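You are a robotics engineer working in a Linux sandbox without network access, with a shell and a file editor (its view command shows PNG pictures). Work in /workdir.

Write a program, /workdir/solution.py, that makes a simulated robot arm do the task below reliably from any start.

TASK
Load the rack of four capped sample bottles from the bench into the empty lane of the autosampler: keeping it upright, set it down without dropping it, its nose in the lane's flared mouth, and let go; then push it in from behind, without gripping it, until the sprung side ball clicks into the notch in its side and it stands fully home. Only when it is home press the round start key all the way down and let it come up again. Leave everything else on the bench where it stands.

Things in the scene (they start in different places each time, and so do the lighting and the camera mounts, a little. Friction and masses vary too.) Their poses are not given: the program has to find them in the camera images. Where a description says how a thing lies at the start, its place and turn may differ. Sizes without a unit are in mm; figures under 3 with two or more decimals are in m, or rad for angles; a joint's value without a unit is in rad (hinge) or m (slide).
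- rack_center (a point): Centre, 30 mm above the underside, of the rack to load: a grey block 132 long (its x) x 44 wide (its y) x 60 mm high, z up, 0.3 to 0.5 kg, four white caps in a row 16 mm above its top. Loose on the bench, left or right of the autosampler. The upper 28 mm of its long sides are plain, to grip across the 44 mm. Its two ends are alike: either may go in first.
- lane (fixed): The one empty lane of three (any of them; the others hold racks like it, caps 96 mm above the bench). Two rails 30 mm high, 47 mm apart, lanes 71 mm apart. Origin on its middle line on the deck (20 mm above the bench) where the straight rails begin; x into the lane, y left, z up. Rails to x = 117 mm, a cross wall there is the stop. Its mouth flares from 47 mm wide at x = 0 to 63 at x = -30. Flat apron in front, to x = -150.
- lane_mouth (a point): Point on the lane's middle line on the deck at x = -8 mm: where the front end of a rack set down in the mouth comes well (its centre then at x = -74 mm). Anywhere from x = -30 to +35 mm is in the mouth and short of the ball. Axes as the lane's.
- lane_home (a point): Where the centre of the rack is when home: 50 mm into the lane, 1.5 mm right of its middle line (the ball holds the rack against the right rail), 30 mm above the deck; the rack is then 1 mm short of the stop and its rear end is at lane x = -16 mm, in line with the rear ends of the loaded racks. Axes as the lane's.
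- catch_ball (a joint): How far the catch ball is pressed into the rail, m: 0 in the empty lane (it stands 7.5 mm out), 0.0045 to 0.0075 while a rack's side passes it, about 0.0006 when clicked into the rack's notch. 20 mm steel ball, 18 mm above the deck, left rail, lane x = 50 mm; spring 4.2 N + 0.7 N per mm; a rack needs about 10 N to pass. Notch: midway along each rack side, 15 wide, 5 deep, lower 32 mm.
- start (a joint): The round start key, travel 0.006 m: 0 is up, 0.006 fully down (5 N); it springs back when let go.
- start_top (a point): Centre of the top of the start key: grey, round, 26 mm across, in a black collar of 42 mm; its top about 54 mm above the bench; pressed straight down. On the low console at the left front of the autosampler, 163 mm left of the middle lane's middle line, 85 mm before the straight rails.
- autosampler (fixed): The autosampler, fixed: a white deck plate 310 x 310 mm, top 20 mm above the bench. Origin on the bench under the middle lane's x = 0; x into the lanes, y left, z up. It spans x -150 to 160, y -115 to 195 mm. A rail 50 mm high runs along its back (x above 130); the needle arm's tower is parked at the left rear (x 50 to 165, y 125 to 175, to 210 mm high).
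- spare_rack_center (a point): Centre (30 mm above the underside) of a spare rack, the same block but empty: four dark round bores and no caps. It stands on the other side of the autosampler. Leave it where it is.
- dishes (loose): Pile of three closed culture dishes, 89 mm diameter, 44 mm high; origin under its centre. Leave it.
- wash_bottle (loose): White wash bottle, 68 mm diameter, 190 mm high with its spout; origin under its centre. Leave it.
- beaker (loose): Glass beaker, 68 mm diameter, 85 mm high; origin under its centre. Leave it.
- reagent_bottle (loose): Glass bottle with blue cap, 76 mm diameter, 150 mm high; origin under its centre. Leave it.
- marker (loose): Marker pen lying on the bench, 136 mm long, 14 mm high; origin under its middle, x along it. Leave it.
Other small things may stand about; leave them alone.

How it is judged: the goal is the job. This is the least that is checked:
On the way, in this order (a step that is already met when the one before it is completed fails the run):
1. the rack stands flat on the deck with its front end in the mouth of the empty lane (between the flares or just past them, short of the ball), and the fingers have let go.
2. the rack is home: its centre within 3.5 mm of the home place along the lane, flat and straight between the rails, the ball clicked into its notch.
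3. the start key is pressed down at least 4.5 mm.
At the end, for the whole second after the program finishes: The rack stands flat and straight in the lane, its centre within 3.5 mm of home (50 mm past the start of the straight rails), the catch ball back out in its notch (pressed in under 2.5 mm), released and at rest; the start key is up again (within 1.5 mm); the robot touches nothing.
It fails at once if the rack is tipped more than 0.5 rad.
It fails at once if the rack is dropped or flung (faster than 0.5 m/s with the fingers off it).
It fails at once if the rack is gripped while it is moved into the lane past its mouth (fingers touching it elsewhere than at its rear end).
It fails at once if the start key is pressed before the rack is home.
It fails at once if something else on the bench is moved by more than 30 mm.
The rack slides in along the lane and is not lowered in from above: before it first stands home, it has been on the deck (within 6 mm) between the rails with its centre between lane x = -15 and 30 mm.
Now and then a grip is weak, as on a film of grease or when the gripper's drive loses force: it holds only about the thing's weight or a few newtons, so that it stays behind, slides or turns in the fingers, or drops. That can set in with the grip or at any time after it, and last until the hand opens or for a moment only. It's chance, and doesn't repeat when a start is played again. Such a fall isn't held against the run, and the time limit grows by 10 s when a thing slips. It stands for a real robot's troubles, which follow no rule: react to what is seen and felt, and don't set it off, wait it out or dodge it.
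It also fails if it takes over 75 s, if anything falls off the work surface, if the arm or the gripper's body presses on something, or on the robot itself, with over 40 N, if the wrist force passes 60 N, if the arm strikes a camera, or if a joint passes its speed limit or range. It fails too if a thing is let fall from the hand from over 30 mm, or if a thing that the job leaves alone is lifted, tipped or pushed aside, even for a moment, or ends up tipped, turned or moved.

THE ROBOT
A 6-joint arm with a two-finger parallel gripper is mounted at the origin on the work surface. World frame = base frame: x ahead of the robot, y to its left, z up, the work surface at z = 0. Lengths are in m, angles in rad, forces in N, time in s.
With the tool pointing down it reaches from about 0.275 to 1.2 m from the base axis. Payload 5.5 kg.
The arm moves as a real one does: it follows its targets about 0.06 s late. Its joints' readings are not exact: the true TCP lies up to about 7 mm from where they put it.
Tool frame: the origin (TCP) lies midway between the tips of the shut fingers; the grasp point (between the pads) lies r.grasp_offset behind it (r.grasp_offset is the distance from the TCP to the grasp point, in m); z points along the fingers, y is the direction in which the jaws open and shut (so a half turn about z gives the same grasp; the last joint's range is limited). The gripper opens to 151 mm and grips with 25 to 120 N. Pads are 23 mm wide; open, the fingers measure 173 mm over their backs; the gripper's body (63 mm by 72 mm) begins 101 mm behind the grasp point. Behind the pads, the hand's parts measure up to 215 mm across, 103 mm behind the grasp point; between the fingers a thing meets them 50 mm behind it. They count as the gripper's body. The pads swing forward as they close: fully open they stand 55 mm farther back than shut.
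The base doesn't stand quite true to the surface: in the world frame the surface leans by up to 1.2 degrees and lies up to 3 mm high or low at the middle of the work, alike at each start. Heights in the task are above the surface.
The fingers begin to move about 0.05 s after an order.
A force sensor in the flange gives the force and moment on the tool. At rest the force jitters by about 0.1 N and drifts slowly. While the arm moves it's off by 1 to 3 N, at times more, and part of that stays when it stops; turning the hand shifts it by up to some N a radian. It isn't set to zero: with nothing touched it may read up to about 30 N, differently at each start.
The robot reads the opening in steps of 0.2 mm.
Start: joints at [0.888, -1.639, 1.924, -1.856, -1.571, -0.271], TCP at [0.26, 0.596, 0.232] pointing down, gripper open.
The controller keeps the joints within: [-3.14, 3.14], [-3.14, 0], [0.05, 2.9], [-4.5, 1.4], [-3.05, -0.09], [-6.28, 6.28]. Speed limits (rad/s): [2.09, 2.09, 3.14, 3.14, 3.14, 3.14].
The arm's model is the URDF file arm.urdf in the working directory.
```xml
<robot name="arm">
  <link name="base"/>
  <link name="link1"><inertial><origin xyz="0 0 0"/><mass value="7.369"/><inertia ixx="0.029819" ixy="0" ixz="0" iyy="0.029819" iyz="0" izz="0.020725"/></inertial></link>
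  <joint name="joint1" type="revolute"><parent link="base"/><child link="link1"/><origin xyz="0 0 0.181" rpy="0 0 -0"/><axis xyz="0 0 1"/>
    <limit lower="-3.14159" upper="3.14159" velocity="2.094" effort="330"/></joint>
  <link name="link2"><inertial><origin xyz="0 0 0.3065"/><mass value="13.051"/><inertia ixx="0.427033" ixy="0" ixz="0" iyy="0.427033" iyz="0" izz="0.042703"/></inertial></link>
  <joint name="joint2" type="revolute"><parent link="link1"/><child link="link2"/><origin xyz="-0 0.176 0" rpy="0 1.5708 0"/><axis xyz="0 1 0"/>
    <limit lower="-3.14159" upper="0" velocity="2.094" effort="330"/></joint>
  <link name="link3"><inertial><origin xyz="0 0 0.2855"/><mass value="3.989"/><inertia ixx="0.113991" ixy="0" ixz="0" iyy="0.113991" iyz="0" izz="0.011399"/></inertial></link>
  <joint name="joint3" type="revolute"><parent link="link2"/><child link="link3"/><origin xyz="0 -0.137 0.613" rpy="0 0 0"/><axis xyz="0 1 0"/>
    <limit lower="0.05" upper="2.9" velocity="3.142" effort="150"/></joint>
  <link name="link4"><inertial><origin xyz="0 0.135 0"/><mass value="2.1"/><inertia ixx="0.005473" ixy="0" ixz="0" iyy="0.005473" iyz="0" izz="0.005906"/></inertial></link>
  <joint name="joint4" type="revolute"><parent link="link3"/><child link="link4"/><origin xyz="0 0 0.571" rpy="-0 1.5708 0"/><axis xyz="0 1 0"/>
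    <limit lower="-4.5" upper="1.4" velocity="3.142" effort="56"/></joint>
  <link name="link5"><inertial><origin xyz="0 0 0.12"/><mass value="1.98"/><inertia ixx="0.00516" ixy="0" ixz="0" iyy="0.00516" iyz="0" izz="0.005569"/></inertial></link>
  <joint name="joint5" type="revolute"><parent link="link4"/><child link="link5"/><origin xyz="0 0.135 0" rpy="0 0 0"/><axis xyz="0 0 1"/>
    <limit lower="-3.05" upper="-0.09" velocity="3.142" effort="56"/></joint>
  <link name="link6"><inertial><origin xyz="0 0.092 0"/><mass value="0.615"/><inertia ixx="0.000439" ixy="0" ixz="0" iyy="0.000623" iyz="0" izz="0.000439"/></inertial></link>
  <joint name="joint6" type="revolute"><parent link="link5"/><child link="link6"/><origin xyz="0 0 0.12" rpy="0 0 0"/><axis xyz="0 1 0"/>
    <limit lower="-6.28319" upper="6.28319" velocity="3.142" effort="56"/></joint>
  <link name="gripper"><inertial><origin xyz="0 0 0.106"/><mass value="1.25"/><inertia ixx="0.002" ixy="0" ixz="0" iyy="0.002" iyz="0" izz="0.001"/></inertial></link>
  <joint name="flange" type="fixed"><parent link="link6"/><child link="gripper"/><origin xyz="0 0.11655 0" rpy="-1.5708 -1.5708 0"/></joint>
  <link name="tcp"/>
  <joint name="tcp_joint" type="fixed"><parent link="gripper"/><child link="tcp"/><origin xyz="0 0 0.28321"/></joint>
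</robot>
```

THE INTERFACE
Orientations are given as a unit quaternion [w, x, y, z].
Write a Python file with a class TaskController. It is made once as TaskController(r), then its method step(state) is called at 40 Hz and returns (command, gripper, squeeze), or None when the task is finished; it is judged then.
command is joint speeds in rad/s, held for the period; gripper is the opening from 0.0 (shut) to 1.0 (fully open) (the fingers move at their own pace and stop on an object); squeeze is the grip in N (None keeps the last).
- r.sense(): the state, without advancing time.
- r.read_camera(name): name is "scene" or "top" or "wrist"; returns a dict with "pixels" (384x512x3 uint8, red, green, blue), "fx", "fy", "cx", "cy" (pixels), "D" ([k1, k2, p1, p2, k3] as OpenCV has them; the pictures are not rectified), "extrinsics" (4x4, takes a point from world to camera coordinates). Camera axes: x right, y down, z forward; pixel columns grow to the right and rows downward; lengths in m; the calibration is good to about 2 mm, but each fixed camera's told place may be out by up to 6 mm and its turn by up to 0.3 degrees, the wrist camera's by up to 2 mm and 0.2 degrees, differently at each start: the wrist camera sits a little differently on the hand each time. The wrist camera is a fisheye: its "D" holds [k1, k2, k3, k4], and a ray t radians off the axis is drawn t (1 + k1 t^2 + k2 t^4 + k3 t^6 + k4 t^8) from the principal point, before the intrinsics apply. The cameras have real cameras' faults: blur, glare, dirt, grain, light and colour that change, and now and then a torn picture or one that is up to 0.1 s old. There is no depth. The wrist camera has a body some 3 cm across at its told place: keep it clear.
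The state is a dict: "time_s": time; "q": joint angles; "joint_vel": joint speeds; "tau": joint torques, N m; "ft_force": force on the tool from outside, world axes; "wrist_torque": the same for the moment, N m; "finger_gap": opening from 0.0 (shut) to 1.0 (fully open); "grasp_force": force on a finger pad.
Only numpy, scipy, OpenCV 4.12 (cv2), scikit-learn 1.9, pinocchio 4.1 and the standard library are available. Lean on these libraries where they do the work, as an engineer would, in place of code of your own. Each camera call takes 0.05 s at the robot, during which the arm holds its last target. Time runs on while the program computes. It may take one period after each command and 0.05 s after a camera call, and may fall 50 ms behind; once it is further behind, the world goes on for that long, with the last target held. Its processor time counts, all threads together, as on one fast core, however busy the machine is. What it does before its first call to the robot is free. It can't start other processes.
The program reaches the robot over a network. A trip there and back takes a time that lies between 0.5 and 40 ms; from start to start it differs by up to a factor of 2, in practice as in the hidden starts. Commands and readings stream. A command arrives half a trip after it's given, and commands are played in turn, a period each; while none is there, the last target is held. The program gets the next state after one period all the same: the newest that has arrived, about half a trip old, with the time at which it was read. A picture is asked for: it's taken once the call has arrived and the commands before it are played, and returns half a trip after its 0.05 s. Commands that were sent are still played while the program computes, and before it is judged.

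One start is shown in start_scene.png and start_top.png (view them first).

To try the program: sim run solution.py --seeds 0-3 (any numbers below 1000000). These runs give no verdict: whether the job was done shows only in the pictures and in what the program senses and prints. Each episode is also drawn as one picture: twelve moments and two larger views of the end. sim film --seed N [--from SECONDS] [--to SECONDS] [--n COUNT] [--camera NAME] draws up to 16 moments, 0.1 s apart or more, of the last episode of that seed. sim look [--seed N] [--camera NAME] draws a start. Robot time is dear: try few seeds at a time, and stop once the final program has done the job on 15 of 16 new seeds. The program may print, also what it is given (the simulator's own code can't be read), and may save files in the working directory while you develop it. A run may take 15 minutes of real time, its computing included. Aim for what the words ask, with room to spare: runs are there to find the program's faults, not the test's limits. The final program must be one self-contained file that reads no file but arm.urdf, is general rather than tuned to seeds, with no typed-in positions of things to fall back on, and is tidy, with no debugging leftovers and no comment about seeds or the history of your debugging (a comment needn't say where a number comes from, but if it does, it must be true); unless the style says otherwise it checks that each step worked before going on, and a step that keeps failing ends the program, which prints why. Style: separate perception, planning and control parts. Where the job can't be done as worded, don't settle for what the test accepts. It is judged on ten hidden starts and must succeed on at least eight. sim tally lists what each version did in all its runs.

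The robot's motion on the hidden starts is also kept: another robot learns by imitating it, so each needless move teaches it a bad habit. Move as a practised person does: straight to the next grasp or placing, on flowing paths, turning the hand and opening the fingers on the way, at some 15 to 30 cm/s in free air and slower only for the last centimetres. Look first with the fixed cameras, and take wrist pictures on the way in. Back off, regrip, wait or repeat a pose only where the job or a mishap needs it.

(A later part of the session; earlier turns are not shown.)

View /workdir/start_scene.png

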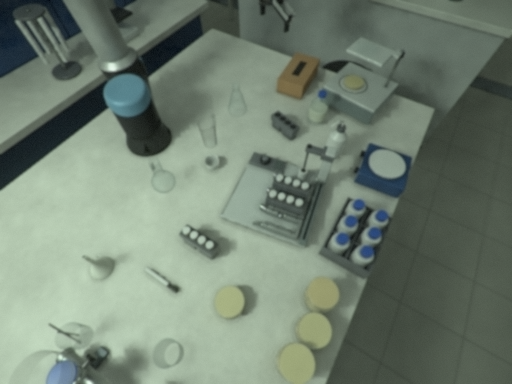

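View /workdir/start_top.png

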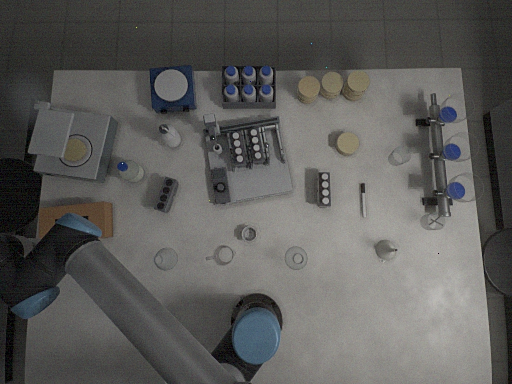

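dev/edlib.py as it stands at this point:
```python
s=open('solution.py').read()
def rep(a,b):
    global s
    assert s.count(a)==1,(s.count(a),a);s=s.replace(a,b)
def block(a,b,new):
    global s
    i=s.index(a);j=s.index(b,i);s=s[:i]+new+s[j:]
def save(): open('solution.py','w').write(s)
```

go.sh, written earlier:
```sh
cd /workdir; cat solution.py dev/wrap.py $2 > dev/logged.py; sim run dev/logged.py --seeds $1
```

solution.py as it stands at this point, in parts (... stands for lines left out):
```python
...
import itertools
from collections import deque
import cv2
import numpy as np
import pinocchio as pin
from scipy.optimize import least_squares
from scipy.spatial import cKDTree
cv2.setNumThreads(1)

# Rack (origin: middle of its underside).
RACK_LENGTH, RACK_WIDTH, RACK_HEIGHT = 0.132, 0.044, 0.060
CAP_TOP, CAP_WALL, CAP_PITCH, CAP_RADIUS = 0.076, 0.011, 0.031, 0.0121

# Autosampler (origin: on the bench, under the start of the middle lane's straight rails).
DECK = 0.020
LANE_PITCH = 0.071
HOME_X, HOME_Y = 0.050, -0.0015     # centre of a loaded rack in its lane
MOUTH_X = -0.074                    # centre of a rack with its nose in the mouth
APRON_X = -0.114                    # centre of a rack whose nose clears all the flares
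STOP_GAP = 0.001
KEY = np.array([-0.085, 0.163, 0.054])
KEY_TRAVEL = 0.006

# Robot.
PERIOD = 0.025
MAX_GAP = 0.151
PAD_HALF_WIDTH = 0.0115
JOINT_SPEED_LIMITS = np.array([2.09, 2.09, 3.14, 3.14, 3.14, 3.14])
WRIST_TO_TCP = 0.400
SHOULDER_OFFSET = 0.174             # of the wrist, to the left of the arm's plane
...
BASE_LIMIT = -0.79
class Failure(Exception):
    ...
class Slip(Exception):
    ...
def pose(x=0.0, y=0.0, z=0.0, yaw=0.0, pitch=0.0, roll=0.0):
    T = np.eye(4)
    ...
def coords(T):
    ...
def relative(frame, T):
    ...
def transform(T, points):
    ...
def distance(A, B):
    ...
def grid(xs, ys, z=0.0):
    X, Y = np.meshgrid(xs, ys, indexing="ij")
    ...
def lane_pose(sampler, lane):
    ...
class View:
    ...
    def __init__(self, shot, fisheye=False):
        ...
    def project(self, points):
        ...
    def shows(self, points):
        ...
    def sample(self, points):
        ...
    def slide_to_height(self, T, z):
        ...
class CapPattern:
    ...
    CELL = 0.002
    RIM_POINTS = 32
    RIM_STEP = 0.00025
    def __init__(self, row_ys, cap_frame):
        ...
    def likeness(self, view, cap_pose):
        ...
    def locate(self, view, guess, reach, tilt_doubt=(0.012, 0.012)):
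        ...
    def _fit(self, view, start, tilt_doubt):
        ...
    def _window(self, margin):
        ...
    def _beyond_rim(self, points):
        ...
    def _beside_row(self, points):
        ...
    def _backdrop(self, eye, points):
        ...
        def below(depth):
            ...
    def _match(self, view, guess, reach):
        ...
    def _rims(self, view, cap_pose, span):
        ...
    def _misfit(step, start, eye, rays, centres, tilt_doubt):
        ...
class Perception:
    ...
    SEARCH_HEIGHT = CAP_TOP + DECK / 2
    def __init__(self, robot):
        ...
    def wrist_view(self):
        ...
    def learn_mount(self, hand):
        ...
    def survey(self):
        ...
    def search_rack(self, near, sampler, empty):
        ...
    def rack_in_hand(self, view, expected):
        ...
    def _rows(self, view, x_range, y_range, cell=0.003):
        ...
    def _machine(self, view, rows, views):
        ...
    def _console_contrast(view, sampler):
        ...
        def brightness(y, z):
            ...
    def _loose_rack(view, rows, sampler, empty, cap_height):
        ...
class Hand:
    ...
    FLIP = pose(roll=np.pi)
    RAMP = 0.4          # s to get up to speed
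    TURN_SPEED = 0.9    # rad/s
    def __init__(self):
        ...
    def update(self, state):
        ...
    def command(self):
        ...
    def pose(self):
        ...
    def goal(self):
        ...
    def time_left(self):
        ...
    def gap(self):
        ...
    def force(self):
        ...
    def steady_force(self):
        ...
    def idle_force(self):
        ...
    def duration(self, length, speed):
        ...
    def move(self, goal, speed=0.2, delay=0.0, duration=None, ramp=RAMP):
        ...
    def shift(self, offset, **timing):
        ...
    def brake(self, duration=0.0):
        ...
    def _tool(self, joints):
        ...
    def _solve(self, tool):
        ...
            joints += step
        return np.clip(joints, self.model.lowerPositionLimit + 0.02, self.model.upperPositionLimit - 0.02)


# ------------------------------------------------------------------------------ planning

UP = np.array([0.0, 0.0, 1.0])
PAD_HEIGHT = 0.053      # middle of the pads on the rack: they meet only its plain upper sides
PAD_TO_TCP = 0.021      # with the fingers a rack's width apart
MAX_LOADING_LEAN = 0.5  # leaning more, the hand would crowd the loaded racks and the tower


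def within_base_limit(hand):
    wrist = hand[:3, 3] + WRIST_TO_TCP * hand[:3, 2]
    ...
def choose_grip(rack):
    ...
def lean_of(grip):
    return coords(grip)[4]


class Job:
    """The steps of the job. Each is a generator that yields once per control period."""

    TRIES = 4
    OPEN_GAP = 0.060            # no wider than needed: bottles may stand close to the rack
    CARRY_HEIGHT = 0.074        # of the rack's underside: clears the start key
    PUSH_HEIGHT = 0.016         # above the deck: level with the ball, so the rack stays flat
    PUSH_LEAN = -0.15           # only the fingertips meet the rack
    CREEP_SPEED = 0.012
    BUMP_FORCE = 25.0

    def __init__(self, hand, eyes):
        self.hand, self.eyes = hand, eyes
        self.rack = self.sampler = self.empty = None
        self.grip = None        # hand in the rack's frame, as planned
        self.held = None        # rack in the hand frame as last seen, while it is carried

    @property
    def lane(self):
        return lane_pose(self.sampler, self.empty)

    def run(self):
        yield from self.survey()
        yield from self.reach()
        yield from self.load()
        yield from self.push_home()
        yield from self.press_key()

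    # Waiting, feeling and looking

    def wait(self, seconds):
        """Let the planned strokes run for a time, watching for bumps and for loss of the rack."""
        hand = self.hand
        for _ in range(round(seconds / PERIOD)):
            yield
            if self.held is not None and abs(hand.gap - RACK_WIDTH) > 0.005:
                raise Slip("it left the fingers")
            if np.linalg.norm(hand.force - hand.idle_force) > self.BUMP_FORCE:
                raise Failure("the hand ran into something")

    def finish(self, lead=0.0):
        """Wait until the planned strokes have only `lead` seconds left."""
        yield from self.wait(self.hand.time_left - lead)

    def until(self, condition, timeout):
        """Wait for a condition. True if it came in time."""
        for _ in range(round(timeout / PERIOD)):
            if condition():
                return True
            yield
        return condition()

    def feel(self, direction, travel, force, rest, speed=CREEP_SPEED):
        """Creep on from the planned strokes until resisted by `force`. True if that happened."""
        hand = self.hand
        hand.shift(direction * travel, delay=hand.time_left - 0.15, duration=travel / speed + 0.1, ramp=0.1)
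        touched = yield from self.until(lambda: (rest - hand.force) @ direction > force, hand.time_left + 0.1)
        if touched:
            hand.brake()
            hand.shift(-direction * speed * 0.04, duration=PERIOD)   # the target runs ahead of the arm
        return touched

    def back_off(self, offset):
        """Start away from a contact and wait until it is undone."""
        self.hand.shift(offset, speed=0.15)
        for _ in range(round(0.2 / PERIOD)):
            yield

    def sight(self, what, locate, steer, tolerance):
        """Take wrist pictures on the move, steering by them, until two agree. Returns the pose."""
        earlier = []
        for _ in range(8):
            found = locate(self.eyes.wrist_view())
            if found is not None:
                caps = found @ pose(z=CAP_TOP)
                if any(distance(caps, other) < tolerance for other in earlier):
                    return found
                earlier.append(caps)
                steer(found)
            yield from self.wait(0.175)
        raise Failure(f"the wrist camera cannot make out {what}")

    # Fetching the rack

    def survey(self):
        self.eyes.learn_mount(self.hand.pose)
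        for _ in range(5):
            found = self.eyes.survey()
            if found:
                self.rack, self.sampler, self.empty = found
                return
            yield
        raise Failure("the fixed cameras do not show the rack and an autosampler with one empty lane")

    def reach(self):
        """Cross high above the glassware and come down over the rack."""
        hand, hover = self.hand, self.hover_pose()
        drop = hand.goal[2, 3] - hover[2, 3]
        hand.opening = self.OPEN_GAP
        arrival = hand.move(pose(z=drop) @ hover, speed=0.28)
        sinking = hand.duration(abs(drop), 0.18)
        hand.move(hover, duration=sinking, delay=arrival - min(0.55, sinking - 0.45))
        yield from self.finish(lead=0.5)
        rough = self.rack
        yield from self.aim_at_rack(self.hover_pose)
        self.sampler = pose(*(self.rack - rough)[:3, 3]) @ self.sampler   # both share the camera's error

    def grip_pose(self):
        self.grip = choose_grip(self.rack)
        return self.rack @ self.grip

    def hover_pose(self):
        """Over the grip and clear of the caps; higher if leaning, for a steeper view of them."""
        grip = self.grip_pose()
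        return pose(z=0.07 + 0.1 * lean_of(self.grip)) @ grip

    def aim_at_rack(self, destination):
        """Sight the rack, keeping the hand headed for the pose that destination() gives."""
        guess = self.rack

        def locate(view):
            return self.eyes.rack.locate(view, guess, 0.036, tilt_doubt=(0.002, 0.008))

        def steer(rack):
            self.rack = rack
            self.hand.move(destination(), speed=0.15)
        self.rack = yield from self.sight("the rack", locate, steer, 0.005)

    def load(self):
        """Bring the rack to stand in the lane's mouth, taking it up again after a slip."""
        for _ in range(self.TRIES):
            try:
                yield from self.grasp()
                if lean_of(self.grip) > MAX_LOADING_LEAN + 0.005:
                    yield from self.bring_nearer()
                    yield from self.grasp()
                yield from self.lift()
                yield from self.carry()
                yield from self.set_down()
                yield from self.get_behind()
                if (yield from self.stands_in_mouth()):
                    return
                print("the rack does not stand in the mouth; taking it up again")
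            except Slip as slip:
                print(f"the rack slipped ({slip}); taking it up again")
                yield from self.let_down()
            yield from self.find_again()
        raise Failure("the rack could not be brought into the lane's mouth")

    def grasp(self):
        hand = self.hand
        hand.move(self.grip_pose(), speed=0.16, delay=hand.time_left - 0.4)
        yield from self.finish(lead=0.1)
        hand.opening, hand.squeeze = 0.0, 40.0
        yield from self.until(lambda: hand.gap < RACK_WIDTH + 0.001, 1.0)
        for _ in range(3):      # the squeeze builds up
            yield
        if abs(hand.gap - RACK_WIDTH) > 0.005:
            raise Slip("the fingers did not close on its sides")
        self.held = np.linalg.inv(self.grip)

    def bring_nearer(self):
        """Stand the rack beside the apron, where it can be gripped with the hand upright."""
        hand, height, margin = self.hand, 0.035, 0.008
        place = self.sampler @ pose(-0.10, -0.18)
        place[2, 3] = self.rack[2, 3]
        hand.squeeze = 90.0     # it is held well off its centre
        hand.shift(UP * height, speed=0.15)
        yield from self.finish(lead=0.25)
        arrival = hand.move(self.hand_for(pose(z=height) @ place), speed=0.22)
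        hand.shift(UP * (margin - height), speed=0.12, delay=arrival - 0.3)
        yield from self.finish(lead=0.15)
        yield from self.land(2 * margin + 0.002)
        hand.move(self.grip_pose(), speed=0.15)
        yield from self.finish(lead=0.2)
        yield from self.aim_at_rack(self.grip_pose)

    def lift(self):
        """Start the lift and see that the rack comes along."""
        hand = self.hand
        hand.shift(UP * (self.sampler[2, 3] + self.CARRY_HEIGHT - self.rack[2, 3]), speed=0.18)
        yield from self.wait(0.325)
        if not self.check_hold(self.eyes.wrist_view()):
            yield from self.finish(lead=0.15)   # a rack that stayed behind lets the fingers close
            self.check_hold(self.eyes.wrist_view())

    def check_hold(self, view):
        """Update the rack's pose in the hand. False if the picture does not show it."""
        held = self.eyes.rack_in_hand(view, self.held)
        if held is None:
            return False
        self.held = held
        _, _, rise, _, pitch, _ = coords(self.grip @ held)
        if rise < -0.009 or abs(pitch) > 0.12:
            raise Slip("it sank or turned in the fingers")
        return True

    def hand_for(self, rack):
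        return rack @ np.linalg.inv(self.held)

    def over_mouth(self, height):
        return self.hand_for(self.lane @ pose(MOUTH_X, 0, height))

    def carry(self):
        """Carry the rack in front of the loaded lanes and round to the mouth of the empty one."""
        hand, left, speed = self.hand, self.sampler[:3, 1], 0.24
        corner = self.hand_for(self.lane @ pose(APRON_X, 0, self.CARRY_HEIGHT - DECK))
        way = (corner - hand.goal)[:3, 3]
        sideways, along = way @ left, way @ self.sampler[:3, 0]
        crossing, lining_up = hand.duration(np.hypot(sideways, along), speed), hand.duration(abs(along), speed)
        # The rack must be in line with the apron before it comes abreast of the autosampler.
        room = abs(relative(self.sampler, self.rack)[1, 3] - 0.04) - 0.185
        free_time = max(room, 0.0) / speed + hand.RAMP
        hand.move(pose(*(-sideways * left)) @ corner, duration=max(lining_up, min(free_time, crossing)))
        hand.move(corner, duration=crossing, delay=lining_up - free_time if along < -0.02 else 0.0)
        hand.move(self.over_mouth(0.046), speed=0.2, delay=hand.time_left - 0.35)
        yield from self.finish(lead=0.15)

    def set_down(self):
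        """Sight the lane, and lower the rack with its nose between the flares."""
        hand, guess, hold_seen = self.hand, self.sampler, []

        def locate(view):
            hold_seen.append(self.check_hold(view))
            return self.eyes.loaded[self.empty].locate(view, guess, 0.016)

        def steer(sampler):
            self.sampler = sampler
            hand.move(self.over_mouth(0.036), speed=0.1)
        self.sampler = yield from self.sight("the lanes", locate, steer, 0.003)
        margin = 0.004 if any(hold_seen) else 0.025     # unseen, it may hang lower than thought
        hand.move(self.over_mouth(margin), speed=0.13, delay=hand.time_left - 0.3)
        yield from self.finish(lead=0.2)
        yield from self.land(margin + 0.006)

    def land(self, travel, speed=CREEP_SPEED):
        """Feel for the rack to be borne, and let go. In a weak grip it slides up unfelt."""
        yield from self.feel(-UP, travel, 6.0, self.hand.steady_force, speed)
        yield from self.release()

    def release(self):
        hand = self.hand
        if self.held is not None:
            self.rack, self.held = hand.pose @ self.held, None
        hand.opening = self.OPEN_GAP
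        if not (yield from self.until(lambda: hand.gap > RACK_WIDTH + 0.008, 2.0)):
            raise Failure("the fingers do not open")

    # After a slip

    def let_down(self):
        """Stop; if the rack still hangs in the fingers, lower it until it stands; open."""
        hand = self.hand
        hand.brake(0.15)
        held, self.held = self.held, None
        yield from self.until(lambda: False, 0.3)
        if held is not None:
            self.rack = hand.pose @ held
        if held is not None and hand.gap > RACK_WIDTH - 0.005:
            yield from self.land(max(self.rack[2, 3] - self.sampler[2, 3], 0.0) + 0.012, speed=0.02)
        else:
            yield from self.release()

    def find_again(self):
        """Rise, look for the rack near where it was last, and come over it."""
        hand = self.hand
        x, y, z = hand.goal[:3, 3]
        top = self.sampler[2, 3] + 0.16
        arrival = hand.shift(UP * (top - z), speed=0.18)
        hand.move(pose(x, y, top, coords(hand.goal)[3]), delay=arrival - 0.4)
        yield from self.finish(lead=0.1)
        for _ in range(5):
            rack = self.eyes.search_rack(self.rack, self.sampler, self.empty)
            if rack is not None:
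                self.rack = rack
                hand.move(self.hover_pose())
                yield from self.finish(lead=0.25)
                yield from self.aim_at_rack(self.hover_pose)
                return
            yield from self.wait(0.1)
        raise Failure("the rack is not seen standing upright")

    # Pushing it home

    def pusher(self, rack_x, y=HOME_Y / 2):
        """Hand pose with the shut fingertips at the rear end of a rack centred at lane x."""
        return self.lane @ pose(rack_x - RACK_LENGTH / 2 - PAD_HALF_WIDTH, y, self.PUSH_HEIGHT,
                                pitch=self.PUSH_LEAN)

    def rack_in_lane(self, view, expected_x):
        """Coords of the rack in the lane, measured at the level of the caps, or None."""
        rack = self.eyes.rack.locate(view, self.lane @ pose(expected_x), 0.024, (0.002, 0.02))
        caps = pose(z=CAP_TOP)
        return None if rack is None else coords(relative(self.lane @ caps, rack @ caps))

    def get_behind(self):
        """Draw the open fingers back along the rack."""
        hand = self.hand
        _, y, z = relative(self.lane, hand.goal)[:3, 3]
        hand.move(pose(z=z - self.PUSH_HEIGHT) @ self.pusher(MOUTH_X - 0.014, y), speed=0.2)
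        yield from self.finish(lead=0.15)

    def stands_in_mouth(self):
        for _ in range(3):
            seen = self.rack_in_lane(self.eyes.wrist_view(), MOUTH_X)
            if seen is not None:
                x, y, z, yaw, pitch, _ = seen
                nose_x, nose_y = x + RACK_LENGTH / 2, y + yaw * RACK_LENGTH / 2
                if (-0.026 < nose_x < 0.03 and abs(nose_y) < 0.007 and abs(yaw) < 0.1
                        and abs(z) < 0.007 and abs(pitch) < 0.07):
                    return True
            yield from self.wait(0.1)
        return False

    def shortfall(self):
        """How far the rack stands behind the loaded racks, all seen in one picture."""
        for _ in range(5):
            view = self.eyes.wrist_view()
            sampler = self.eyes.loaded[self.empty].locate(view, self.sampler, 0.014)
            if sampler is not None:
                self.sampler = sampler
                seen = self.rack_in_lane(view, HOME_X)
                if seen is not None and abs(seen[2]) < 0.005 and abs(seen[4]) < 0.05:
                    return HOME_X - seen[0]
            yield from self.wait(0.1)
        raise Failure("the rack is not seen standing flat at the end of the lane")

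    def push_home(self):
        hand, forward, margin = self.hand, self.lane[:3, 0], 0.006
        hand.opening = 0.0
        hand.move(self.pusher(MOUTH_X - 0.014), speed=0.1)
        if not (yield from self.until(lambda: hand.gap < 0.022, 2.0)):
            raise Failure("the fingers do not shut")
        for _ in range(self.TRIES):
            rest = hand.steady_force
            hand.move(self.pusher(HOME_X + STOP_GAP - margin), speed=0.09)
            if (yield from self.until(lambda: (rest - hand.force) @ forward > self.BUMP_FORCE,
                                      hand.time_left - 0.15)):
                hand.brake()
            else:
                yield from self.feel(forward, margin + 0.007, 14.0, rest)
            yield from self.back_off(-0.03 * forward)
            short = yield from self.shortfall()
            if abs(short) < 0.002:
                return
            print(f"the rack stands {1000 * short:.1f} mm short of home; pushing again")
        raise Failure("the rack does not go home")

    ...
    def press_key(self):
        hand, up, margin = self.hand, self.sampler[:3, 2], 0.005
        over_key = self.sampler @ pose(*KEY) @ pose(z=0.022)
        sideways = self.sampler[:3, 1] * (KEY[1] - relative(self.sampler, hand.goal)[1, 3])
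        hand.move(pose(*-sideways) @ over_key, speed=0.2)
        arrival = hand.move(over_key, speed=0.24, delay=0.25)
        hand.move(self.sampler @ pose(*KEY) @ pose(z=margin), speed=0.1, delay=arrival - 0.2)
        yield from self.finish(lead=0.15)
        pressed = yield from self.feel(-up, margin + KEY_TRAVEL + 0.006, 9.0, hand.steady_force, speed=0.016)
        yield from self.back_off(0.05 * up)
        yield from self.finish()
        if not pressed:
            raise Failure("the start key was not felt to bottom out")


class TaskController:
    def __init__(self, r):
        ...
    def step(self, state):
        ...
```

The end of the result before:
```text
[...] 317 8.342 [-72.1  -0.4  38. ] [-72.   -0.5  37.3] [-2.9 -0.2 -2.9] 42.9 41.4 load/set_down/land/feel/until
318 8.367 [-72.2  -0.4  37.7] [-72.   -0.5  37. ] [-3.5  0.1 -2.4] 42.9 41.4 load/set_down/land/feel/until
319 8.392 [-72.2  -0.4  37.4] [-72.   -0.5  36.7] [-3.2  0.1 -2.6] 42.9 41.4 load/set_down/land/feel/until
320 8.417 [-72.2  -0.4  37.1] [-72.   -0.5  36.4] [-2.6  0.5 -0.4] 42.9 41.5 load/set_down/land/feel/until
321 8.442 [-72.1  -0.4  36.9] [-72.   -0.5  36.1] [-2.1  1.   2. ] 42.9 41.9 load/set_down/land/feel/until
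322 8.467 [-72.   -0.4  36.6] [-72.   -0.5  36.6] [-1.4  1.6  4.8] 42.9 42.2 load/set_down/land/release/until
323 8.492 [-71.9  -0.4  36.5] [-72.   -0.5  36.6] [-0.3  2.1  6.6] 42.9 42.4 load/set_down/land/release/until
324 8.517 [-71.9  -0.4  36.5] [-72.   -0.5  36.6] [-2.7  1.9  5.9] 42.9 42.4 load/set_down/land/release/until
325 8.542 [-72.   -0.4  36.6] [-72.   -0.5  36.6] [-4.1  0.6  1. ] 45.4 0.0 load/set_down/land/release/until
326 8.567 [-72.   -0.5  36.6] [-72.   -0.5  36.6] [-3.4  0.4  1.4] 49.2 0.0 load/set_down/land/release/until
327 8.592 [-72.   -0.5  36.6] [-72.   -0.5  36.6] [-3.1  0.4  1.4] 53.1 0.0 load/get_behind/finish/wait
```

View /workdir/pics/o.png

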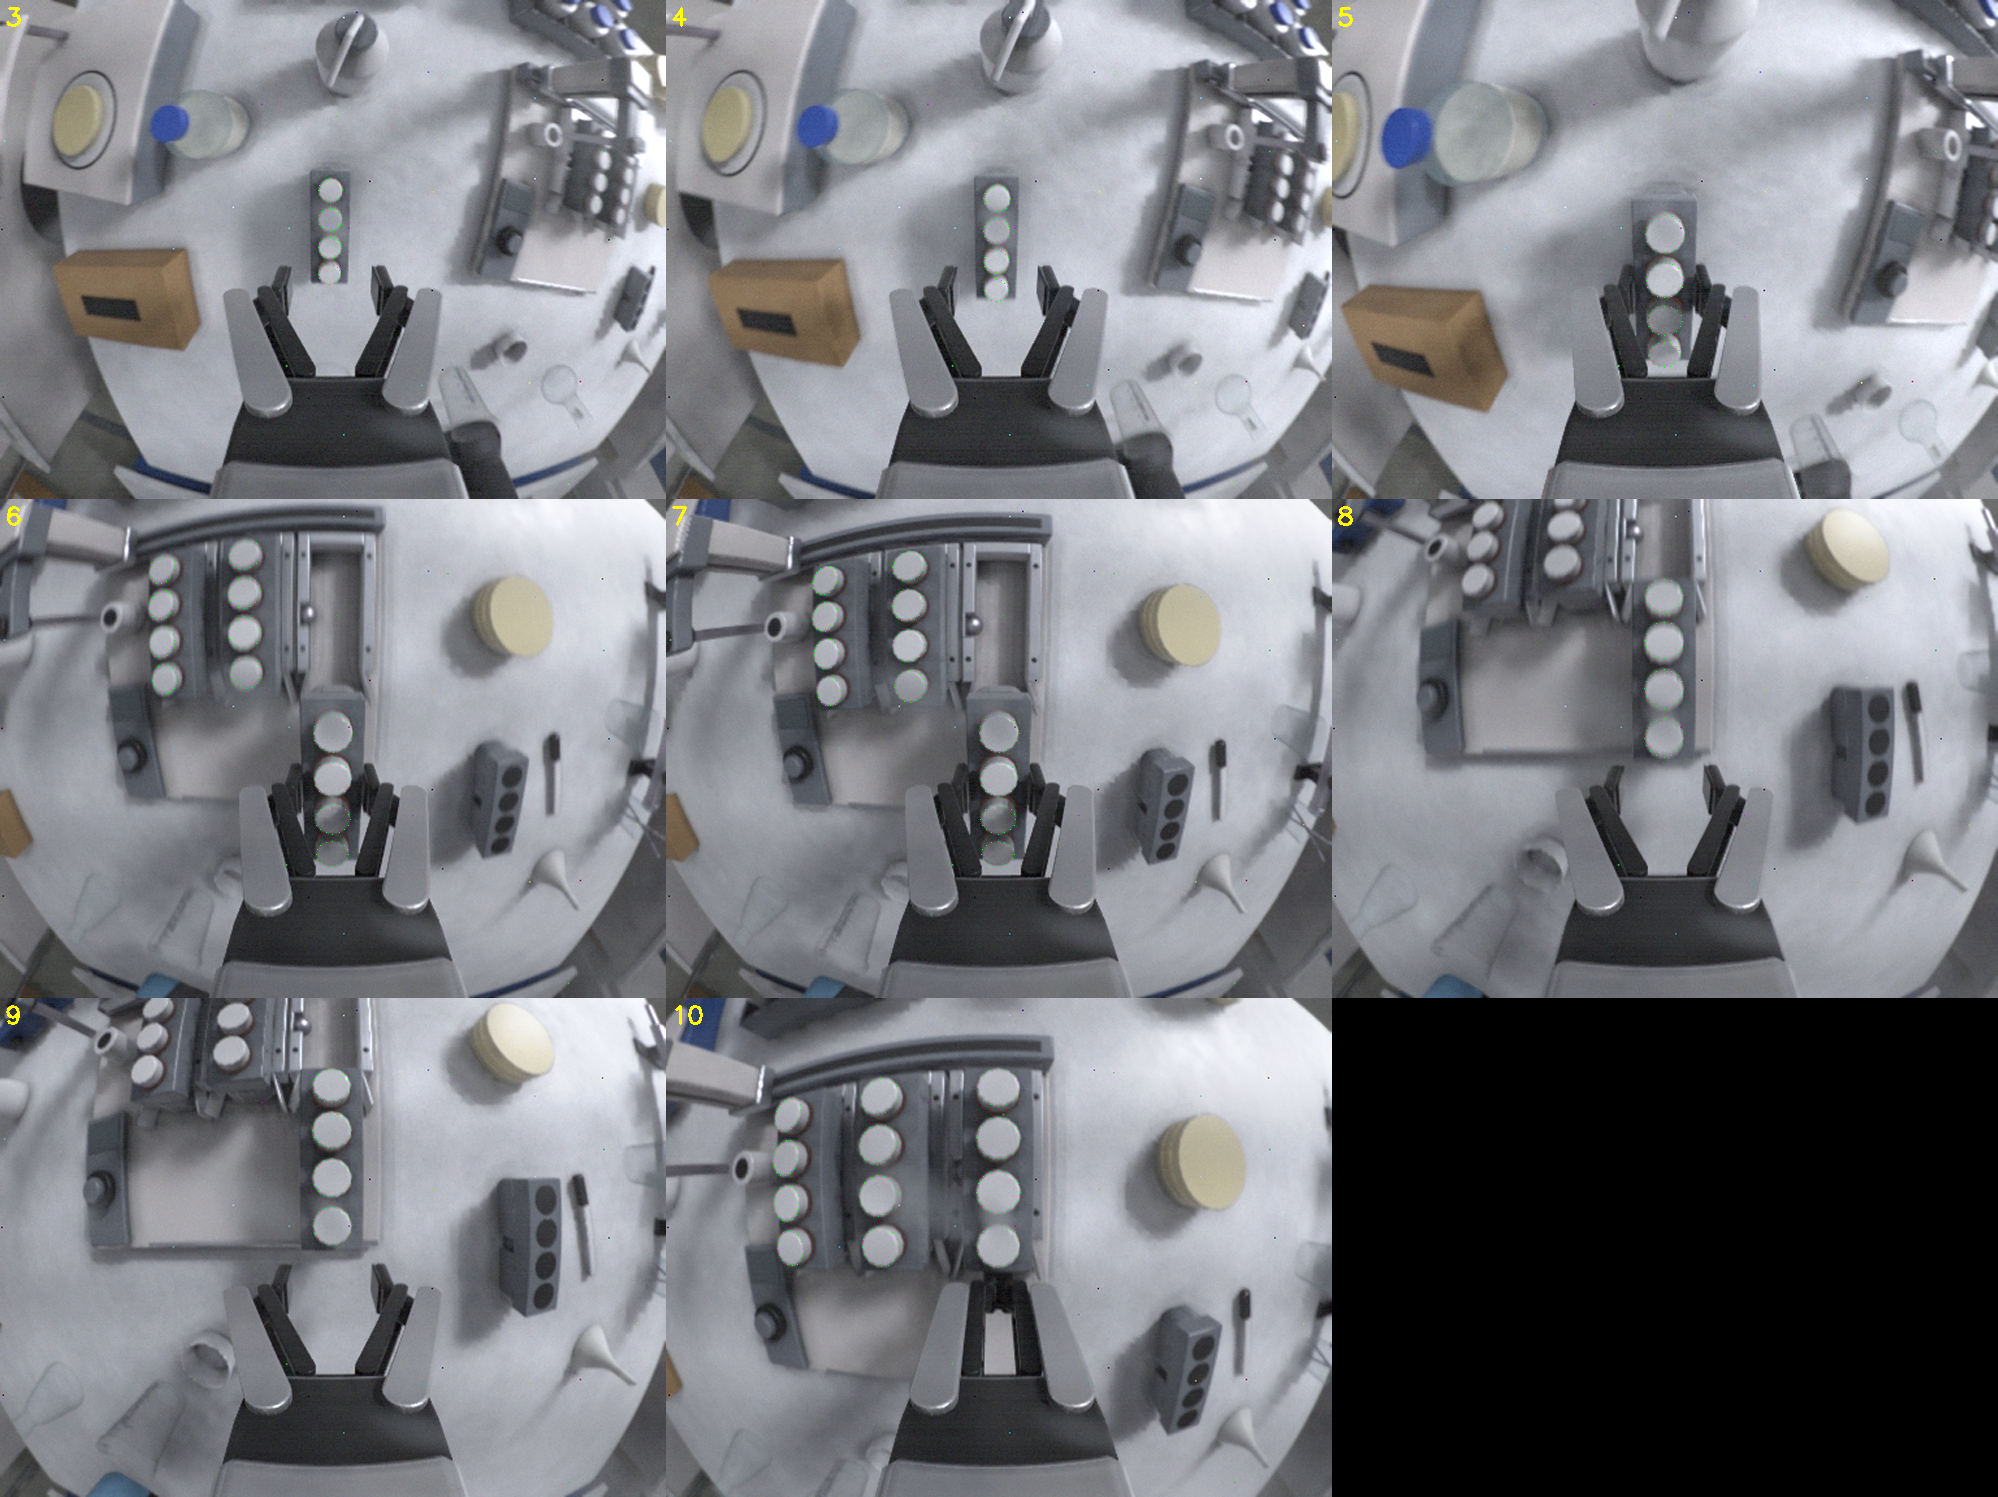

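```bash
cd /workdir; cat > dev/t7.py <<'E'
import sys;sys.path.insert(0,'.')
from solution import *;import pickle
np.set_printoptions(precision=3,suppress=True,linewidth=170)
for n in sys.argv[1:]:
    d=pickle.load(open(f'data/run{n}.pkl','rb'));L=lane_pose(d['sampler'],d['empty']);log=d['log']
    i=[k for k,l in enumerate(log) if 'release' in l['ph']][0]
    g=lambda k:np.r_[log[k]['st']['ft_force']@L[:3,:3],log[k]['st']['wrist_torque']@L[:3,:3]]
    x=g(i+1)-g(i-5);print(n,x,'contact x offset',(-x[4]-.283*x[0]*1)/x[2], 'gap',sorted(set(round(l['st']['finger_gap']*151,1) for l in log[:i] if l['st']['grasp_force']>20)))
d=pickle.load(open(f'data/run794409.pkl','rb'));P=Perception(None);ims=[]
for f in d['fits']:
    if f[2]==4 and f[1] in(4,5,6,7,9,10):
        v=View(d['shots'][f[1]][2],True);T=f[4]@P.rack.cap_frame
        im=v.sample(transform(T,grid(np.arange(.09,-.09,-.0002),np.arange(.03,-.03,-.0002))));im=cv2.cvtColor(np.clip(im/im.max()*255,0,255).astype(np.uint8),8)
        for c in P.rack.caps: cv2.circle(im,(150,int((.09-c[0])/.0002)),int(CAP_RADIUS/.0002),(0,0,255))
        ims.append(im)
cv2.imwrite('pics/o.png',np.hstack(ims))
E
python3 dev/t7.py 794409 215982 785219
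```

View /workdir/pics/o.png

```text
794409 [-2.878  1.695 15.111  0.342  0.746 -0.013] contact x offset 0.004518440314971925 gap [42.4, 42.6]
215982 [-2.229  1.049 13.124  0.636  1.19   0.048] contact x offset -0.04263268237652918 gap [42.8, 42.9]
785219 [-1.48   0.475 11.616  0.122  0.346  0.018] contact x offset 0.006248575271956413 gap [42.8]
```

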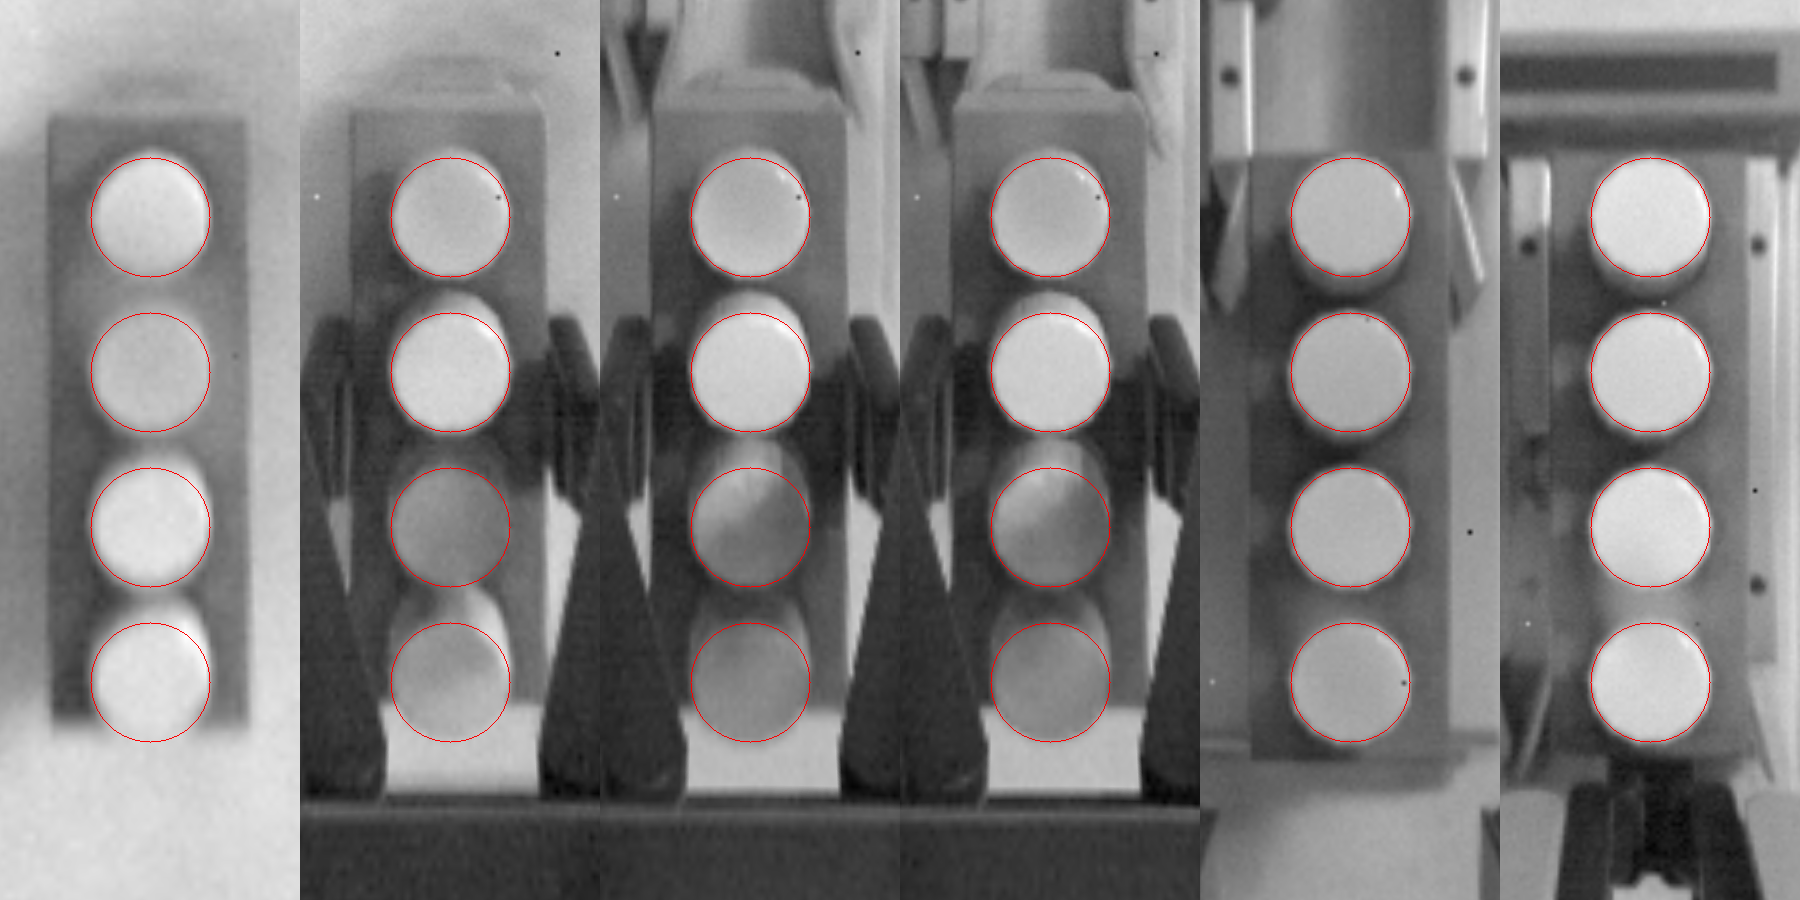

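```bash
cd /workdir; cat > dev/ed6.py <<'E'
from edlib import *
rep("PAD_HEIGHT = 0.053 ","PAD_HEIGHT = 0.051 ")
rep("MOUTH_X = -0.074 ","MOUTH_X = -0.077 ")
rep("CREEP_SPEED = 0.012","CREEP_SPEED = 0.015")
rep("DECK = 0.020\n","DECK = 0.020\nDECK_MIDDLE_Y, DECK_HALF_WIDTH = 0.040, 0.155\n")
rep("room = abs(relative(self.sampler, self.rack)[1, 3] - 0.04) - 0.185","room = self.beside_deck(self.rack) - 0.03")
rep('''    def run(self):''','''    def beside_deck(self, T):
        """How far a pose lies to either side of the autosampler; negative over it."""
        return abs(relative(self.sampler, T)[1, 3] - DECK_MIDDLE_Y) - DECK_HALF_WIDTH

    def run(self):''')
rep('''            if self.held is not None and abs(hand.gap - RACK_WIDTH) > 0.005:
                raise Slip("it left the fingers")
''','''            if self.held is not None:
                if abs(hand.gap - RACK_WIDTH) > 0.005:
                    raise Slip("it left the fingers")
                # Near the autosampler the apron is the best place to put it, so carry on there.
                if hand.state["grasp_force"] < 10.0 and self.beside_deck(hand.pose) > 0.065:
                    raise Slip("the grip went slack")
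''')
block('    def load(','    def grasp(','''    def load(self):
        """Bring the rack to stand in the lane's mouth and get behind it, whatever slips."""
        placed = False
        for _ in range(self.TRIES):
            try:
                if not placed:
                    yield from self.fetch()
                yield from self.get_behind()
                if (yield from self.stands_in_mouth()):
                    return
                print("the rack does not stand in the mouth")
            except Slip as slip:
                print(f"the rack slipped: {slip}")
                yield from self.let_down()
            placed = yield from self.find_again()
        raise Failure("the rack could not be brought into the lane's mouth")

    def fetch(self):
        yield from self.grasp()
        if lean_of(self.grip) > MAX_LOADING_LEAN + 0.005:
            yield from self.bring_nearer()
            yield from self.grasp()
        yield from self.lift()
        yield from self.carry()
        yield from self.set_down()

''')
rep('''        for _ in range(3):      # the squeeze builds up
            yield
''','''        yield from self.until(lambda: hand.state["grasp_force"] > 0.8 * hand.squeeze, 0.2)
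''')
rep('''            self.check_hold(self.eyes.wrist_view())

''','''            self.check_hold(self.eyes.wrist_view())
        _, _, rise, _, pitch, _ = coords(self.grip @ self.held)
        if rise < -0.008 or abs(pitch) > 0.1:
            raise Slip("it stayed behind or turned in the fingers")

''')
block('''        if held is None:
            return False
        self.held = held''','    def hand_for','''        if held is not None:
            self.held = held
        return held is not None

''')
rep("margin = 0.004 if any(hold_seen) else 0.025","margin = 0.007 if any(hold_seen) else 0.025")
rep("yield from self.land(margin + 0.006)","yield from self.land(margin + 0.010)")
rep("hand.move(self.over_mouth(margin), speed=0.13, delay=hand.time_left - 0.3)","hand.move(self.over_mouth(margin), speed=0.13, delay=hand.time_left - 0.4)")
block('    def let_down','    # Pushing it home','''    def let_down(self):
        """Stop; if the rack may still hang in the fingers, lower it until it stands; open."""
        hand = self.hand
        hand.brake(0.15)
        held, self.held = self.held, None
        yield from self.until(lambda: hand.gap < 0.015, 0.3)
        if held is None or hand.gap < 0.015:
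            yield from self.release()
            return
        floor = self.sampler[2, 3] + (DECK if self.beside_deck(hand.goal) < 0 else 0.0)
        height = (hand.goal @ np.linalg.inv(self.grip))[2, 3] - floor
        if hand.gap > RACK_WIDTH - 0.005 and height > 0.035:
            hand.shift(UP * (0.03 - height), speed=0.1)     # the pads let it sink no further
            yield from self.finish(lead=0.15)
            height = 0.03
        yield from self.land(height + 0.005, speed=0.02)

    def find_again(self):
        """Find the rack and come over it. True if it turns out to stand in the lane's mouth."""
        hand = self.hand
        hand.opening = self.OPEN_GAP
        yield from self.finish()
        rack = self.eyes.rack.locate(self.eyes.wrist_view(), self.rack, 0.014)
        if rack is None or not self.between_fingers(rack):
            rack = yield from self.search()
        self.rack = rack
        placed = self.confirm_in_mouth()
        if not placed and not self.between_fingers(rack):
            hand.move(self.hover_pose())
            yield from self.finish(lead=0.25)
            yield from self.aim_at_rack(self.hover_pose)
        return placed

    def between_fingers(self, rack):
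        x, y, z, yaw, _, _ = coords(relative(rack, self.hand.goal))
        return abs(x) < 0.05 and abs(y) < 0.004 and z < 0.11 and abs(yaw) < 0.06

    def search(self):
        """Rise for a wider view and look for the rack around the hand."""
        hand = self.hand
        x, y, z, yaw, _, _ = coords(hand.goal)
        top = self.sampler[2, 3] + 0.16
        arrival = hand.shift(UP * (top - z), speed=0.18)
        hand.move(pose(x, y, top, yaw), delay=arrival - 0.4)
        yield from self.finish(lead=0.05)
        for _ in range(5):
            rack = self.eyes.search_rack(hand.goal, self.sampler, self.empty)
            if rack is not None:
                return rack
            yield from self.wait(0.1)
        raise Failure("the rack is not seen standing upright")

    def confirm_in_mouth(self):
        if distance(self.rack, self.lane @ pose(MOUTH_X)) > 0.03:
            return False
        sampler = self.eyes.loaded[self.empty].locate(self.eyes.wrist_view(), self.sampler, 0.016)
        if sampler is None:
            return False
        self.sampler = sampler
        return self.in_mouth(self.rack)

''')
block('    def rack_in_lane','    def shortfall','''    def in_lane(self, rack):
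        """Coords of a rack in the lane, taken at the level of the caps, where it was measured."""
        caps = pose(z=CAP_TOP)
        return coords(relative(self.lane @ caps, rack @ caps))

    def in_mouth(self, rack):
        x, y, z, yaw, pitch, _ = self.in_lane(rack)
        nose_x, nose_y = x + RACK_LENGTH / 2, y + yaw * RACK_LENGTH / 2
        return (-0.022 < nose_x < 0.03 and abs(nose_y) < 0.007 and abs(yaw) < 0.1
                and abs(z) < 0.008 and abs(pitch) < 0.07)

    def locate_in_lane(self, view, x):
        return self.eyes.rack.locate(view, self.lane @ pose(x), 0.024, tilt_doubt=(0.002, 0.015))

    def get_behind(self):
        """Draw the open fingers back along the rack; past its end, start to shut and lower them."""
        hand = self.hand
        behind = self.pusher(MOUTH_X - 0.015)
        hand.move(pose(z=hand.goal[2, 3] - behind[2, 3]) @ behind, speed=0.2)
        yield from self.finish(lead=0.05)
        hand.opening = 0.0
        hand.move(behind, speed=0.12)
        yield from self.wait(0.125)

    def stands_in_mouth(self):
        for _ in range(3):
            rack = self.locate_in_lane(self.eyes.wrist_view(), MOUTH_X)
            if rack is not None and self.in_mouth(rack):
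                return True
            yield from self.wait(0.1)
        return False

''')
rep('''                seen = self.rack_in_lane(view, HOME_X)
                if seen is not None and abs(seen[2]) < 0.005 and abs(seen[4]) < 0.05:
                    return HOME_X - seen[0]
''','''                rack = self.locate_in_lane(view, HOME_X)
                if rack is not None:
                    x, _, z, _, pitch, _ = self.in_lane(rack)
                    if abs(z) < 0.007 and abs(pitch) < 0.06:
                        return HOME_X - x
''')
rep('''    def pusher(self, rack_x, y=HOME_Y / 2):''','''    def pusher(self, rack_x):''')
rep('''PAD_HALF_WIDTH, y, self.PUSH_HEIGHT,
                                pitch''','''PAD_HALF_WIDTH, HOME_Y / 2,
                                self.PUSH_HEIGHT, pitch''')
rep('''self.lane[:3, 0], 0.006
        hand.opening = 0.0
        hand.move(self.pusher(MOUTH_X - 0.014), speed=0.1)
''','''self.lane[:3, 0], 0.008
        yield from self.finish(lead=0.2)
''')
rep("if abs(short) < 0.002:","if short < 0.002:")
rep("margin + KEY_TRAVEL + 0.006, 9.0, hand.steady_force, speed=0.016)","margin + KEY_TRAVEL + 0.008, 9.0, hand.steady_force)")
save()
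E
PYTHONPATH=dev python3 dev/ed6.py
mk(){ cat > dev/sab$1.py <<E
def sabotage(s,st,c):
    ph=s.phase();k=s.__dict__.setdefault('k',{'t':None,'over':False})
    if k['t'] is None and ($2): k['t']=st['time_s'];print('weak from',k['t'])
    if k['t'] is not None and not k['over']:
        if c[1]>.3 or st['time_s']>k['t']+$4: k['over']=True
        else: return c[0],$3/151,c[2]
    return c
E
}
mk A "'lift' in ph" 44.1 9
mk B "'carry' in ph and relative(s.job.sampler,s.hand.pose)[1,3]<.06" 44.05 9
mk C "'set_down/finish' in ph" 46 .25
mk D "'carry' in ph and s.hand.pose[2,3]>.085" 44.05 9
sh dev/go.sh 7 dev/sabA.py; sh dev/go.sh 2 dev/sabB.py;  sh dev/go.sh 6 dev/sabC.py; sh dev/go.sh 5 dev/sabD.py; sim tally | tail -5
```

```text
seed 7: ran (19.58 s)
  peaks (forces smoothed over 0.04 s; joint_speed as a share of its limit): {'wrist_N': 17.05, 'joint_speed': 0.43}
  printed:
    weak from 5.5917
    the rack slipped: the grip went slack
    done: the rack is home and the start key has been pressed
    log 188953 lane 1
seed 7 drawn, picture: /workdir/pics/film_52_7.png
1 run
seed 2: ran (24.23 s)
  peaks (forces smoothed over 0.04 s; joint_speed as a share of its limit): {'wrist_N': 22.43, 'joint_speed': 0.43}
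  printed:
    weak from 4.825
    the rack does not stand in the mouth
    done: the rack is home and the start key has been pressed
    log 785219 lane -1
seed 2 drawn, picture: /workdir/pics/film_53_2.png
1 run
seed 6: stopped at 6.43 s: the force at the wrist passed 60 N (6.43 s)
  peaks (forces smoothed over 0.04 s; joint_speed as a share of its limit): {'wrist_N': 64.02, 'joint_speed': 0.25}
  printed:
    weak from 6.025
    the rack slipped: it left the fingers
seed 6 drawn, picture: /workdir/pics/film_54_6.png
1 run
seed 5: ran (4.69 s)
  peaks (forces smoothed over 0.04 s; joint_speed as a share of its limit): {'wrist_N': 67.08, 'joint_speed': 0.2}
  printed:
    weak from 3.7417
    the rack slipped: the grip went slack
    giving up: the hand ran into something
    log 215982 lane -1
seed 5 drawn, picture: /workdir/pics/film_55_5.png
1 run
version 9, dev/logged.py: 1 runs, on seeds 7; peak wrist force 17 N, highest fall 0 mm, largest shift of a thing to be left alone 0 mm
version 10, dev/logged.py: 1 runs, on seeds 2; peak wrist force 22 N, highest fall 31 mm, largest shift of a thing to be left alone 0 mm
version 11, dev/logged.py: 1 runs, on seeds 6; peak wrist force 64 N, highest fall 26 mm, largest shift of a thing to be left alone 0 mm
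version 12, dev/logged.py: 1 runs, on seeds 5; peak wrist force 67 N, highest fall 37 mm, largest shift of a thing to be left alone 0 mm
The program as it stands hasn't run.
```

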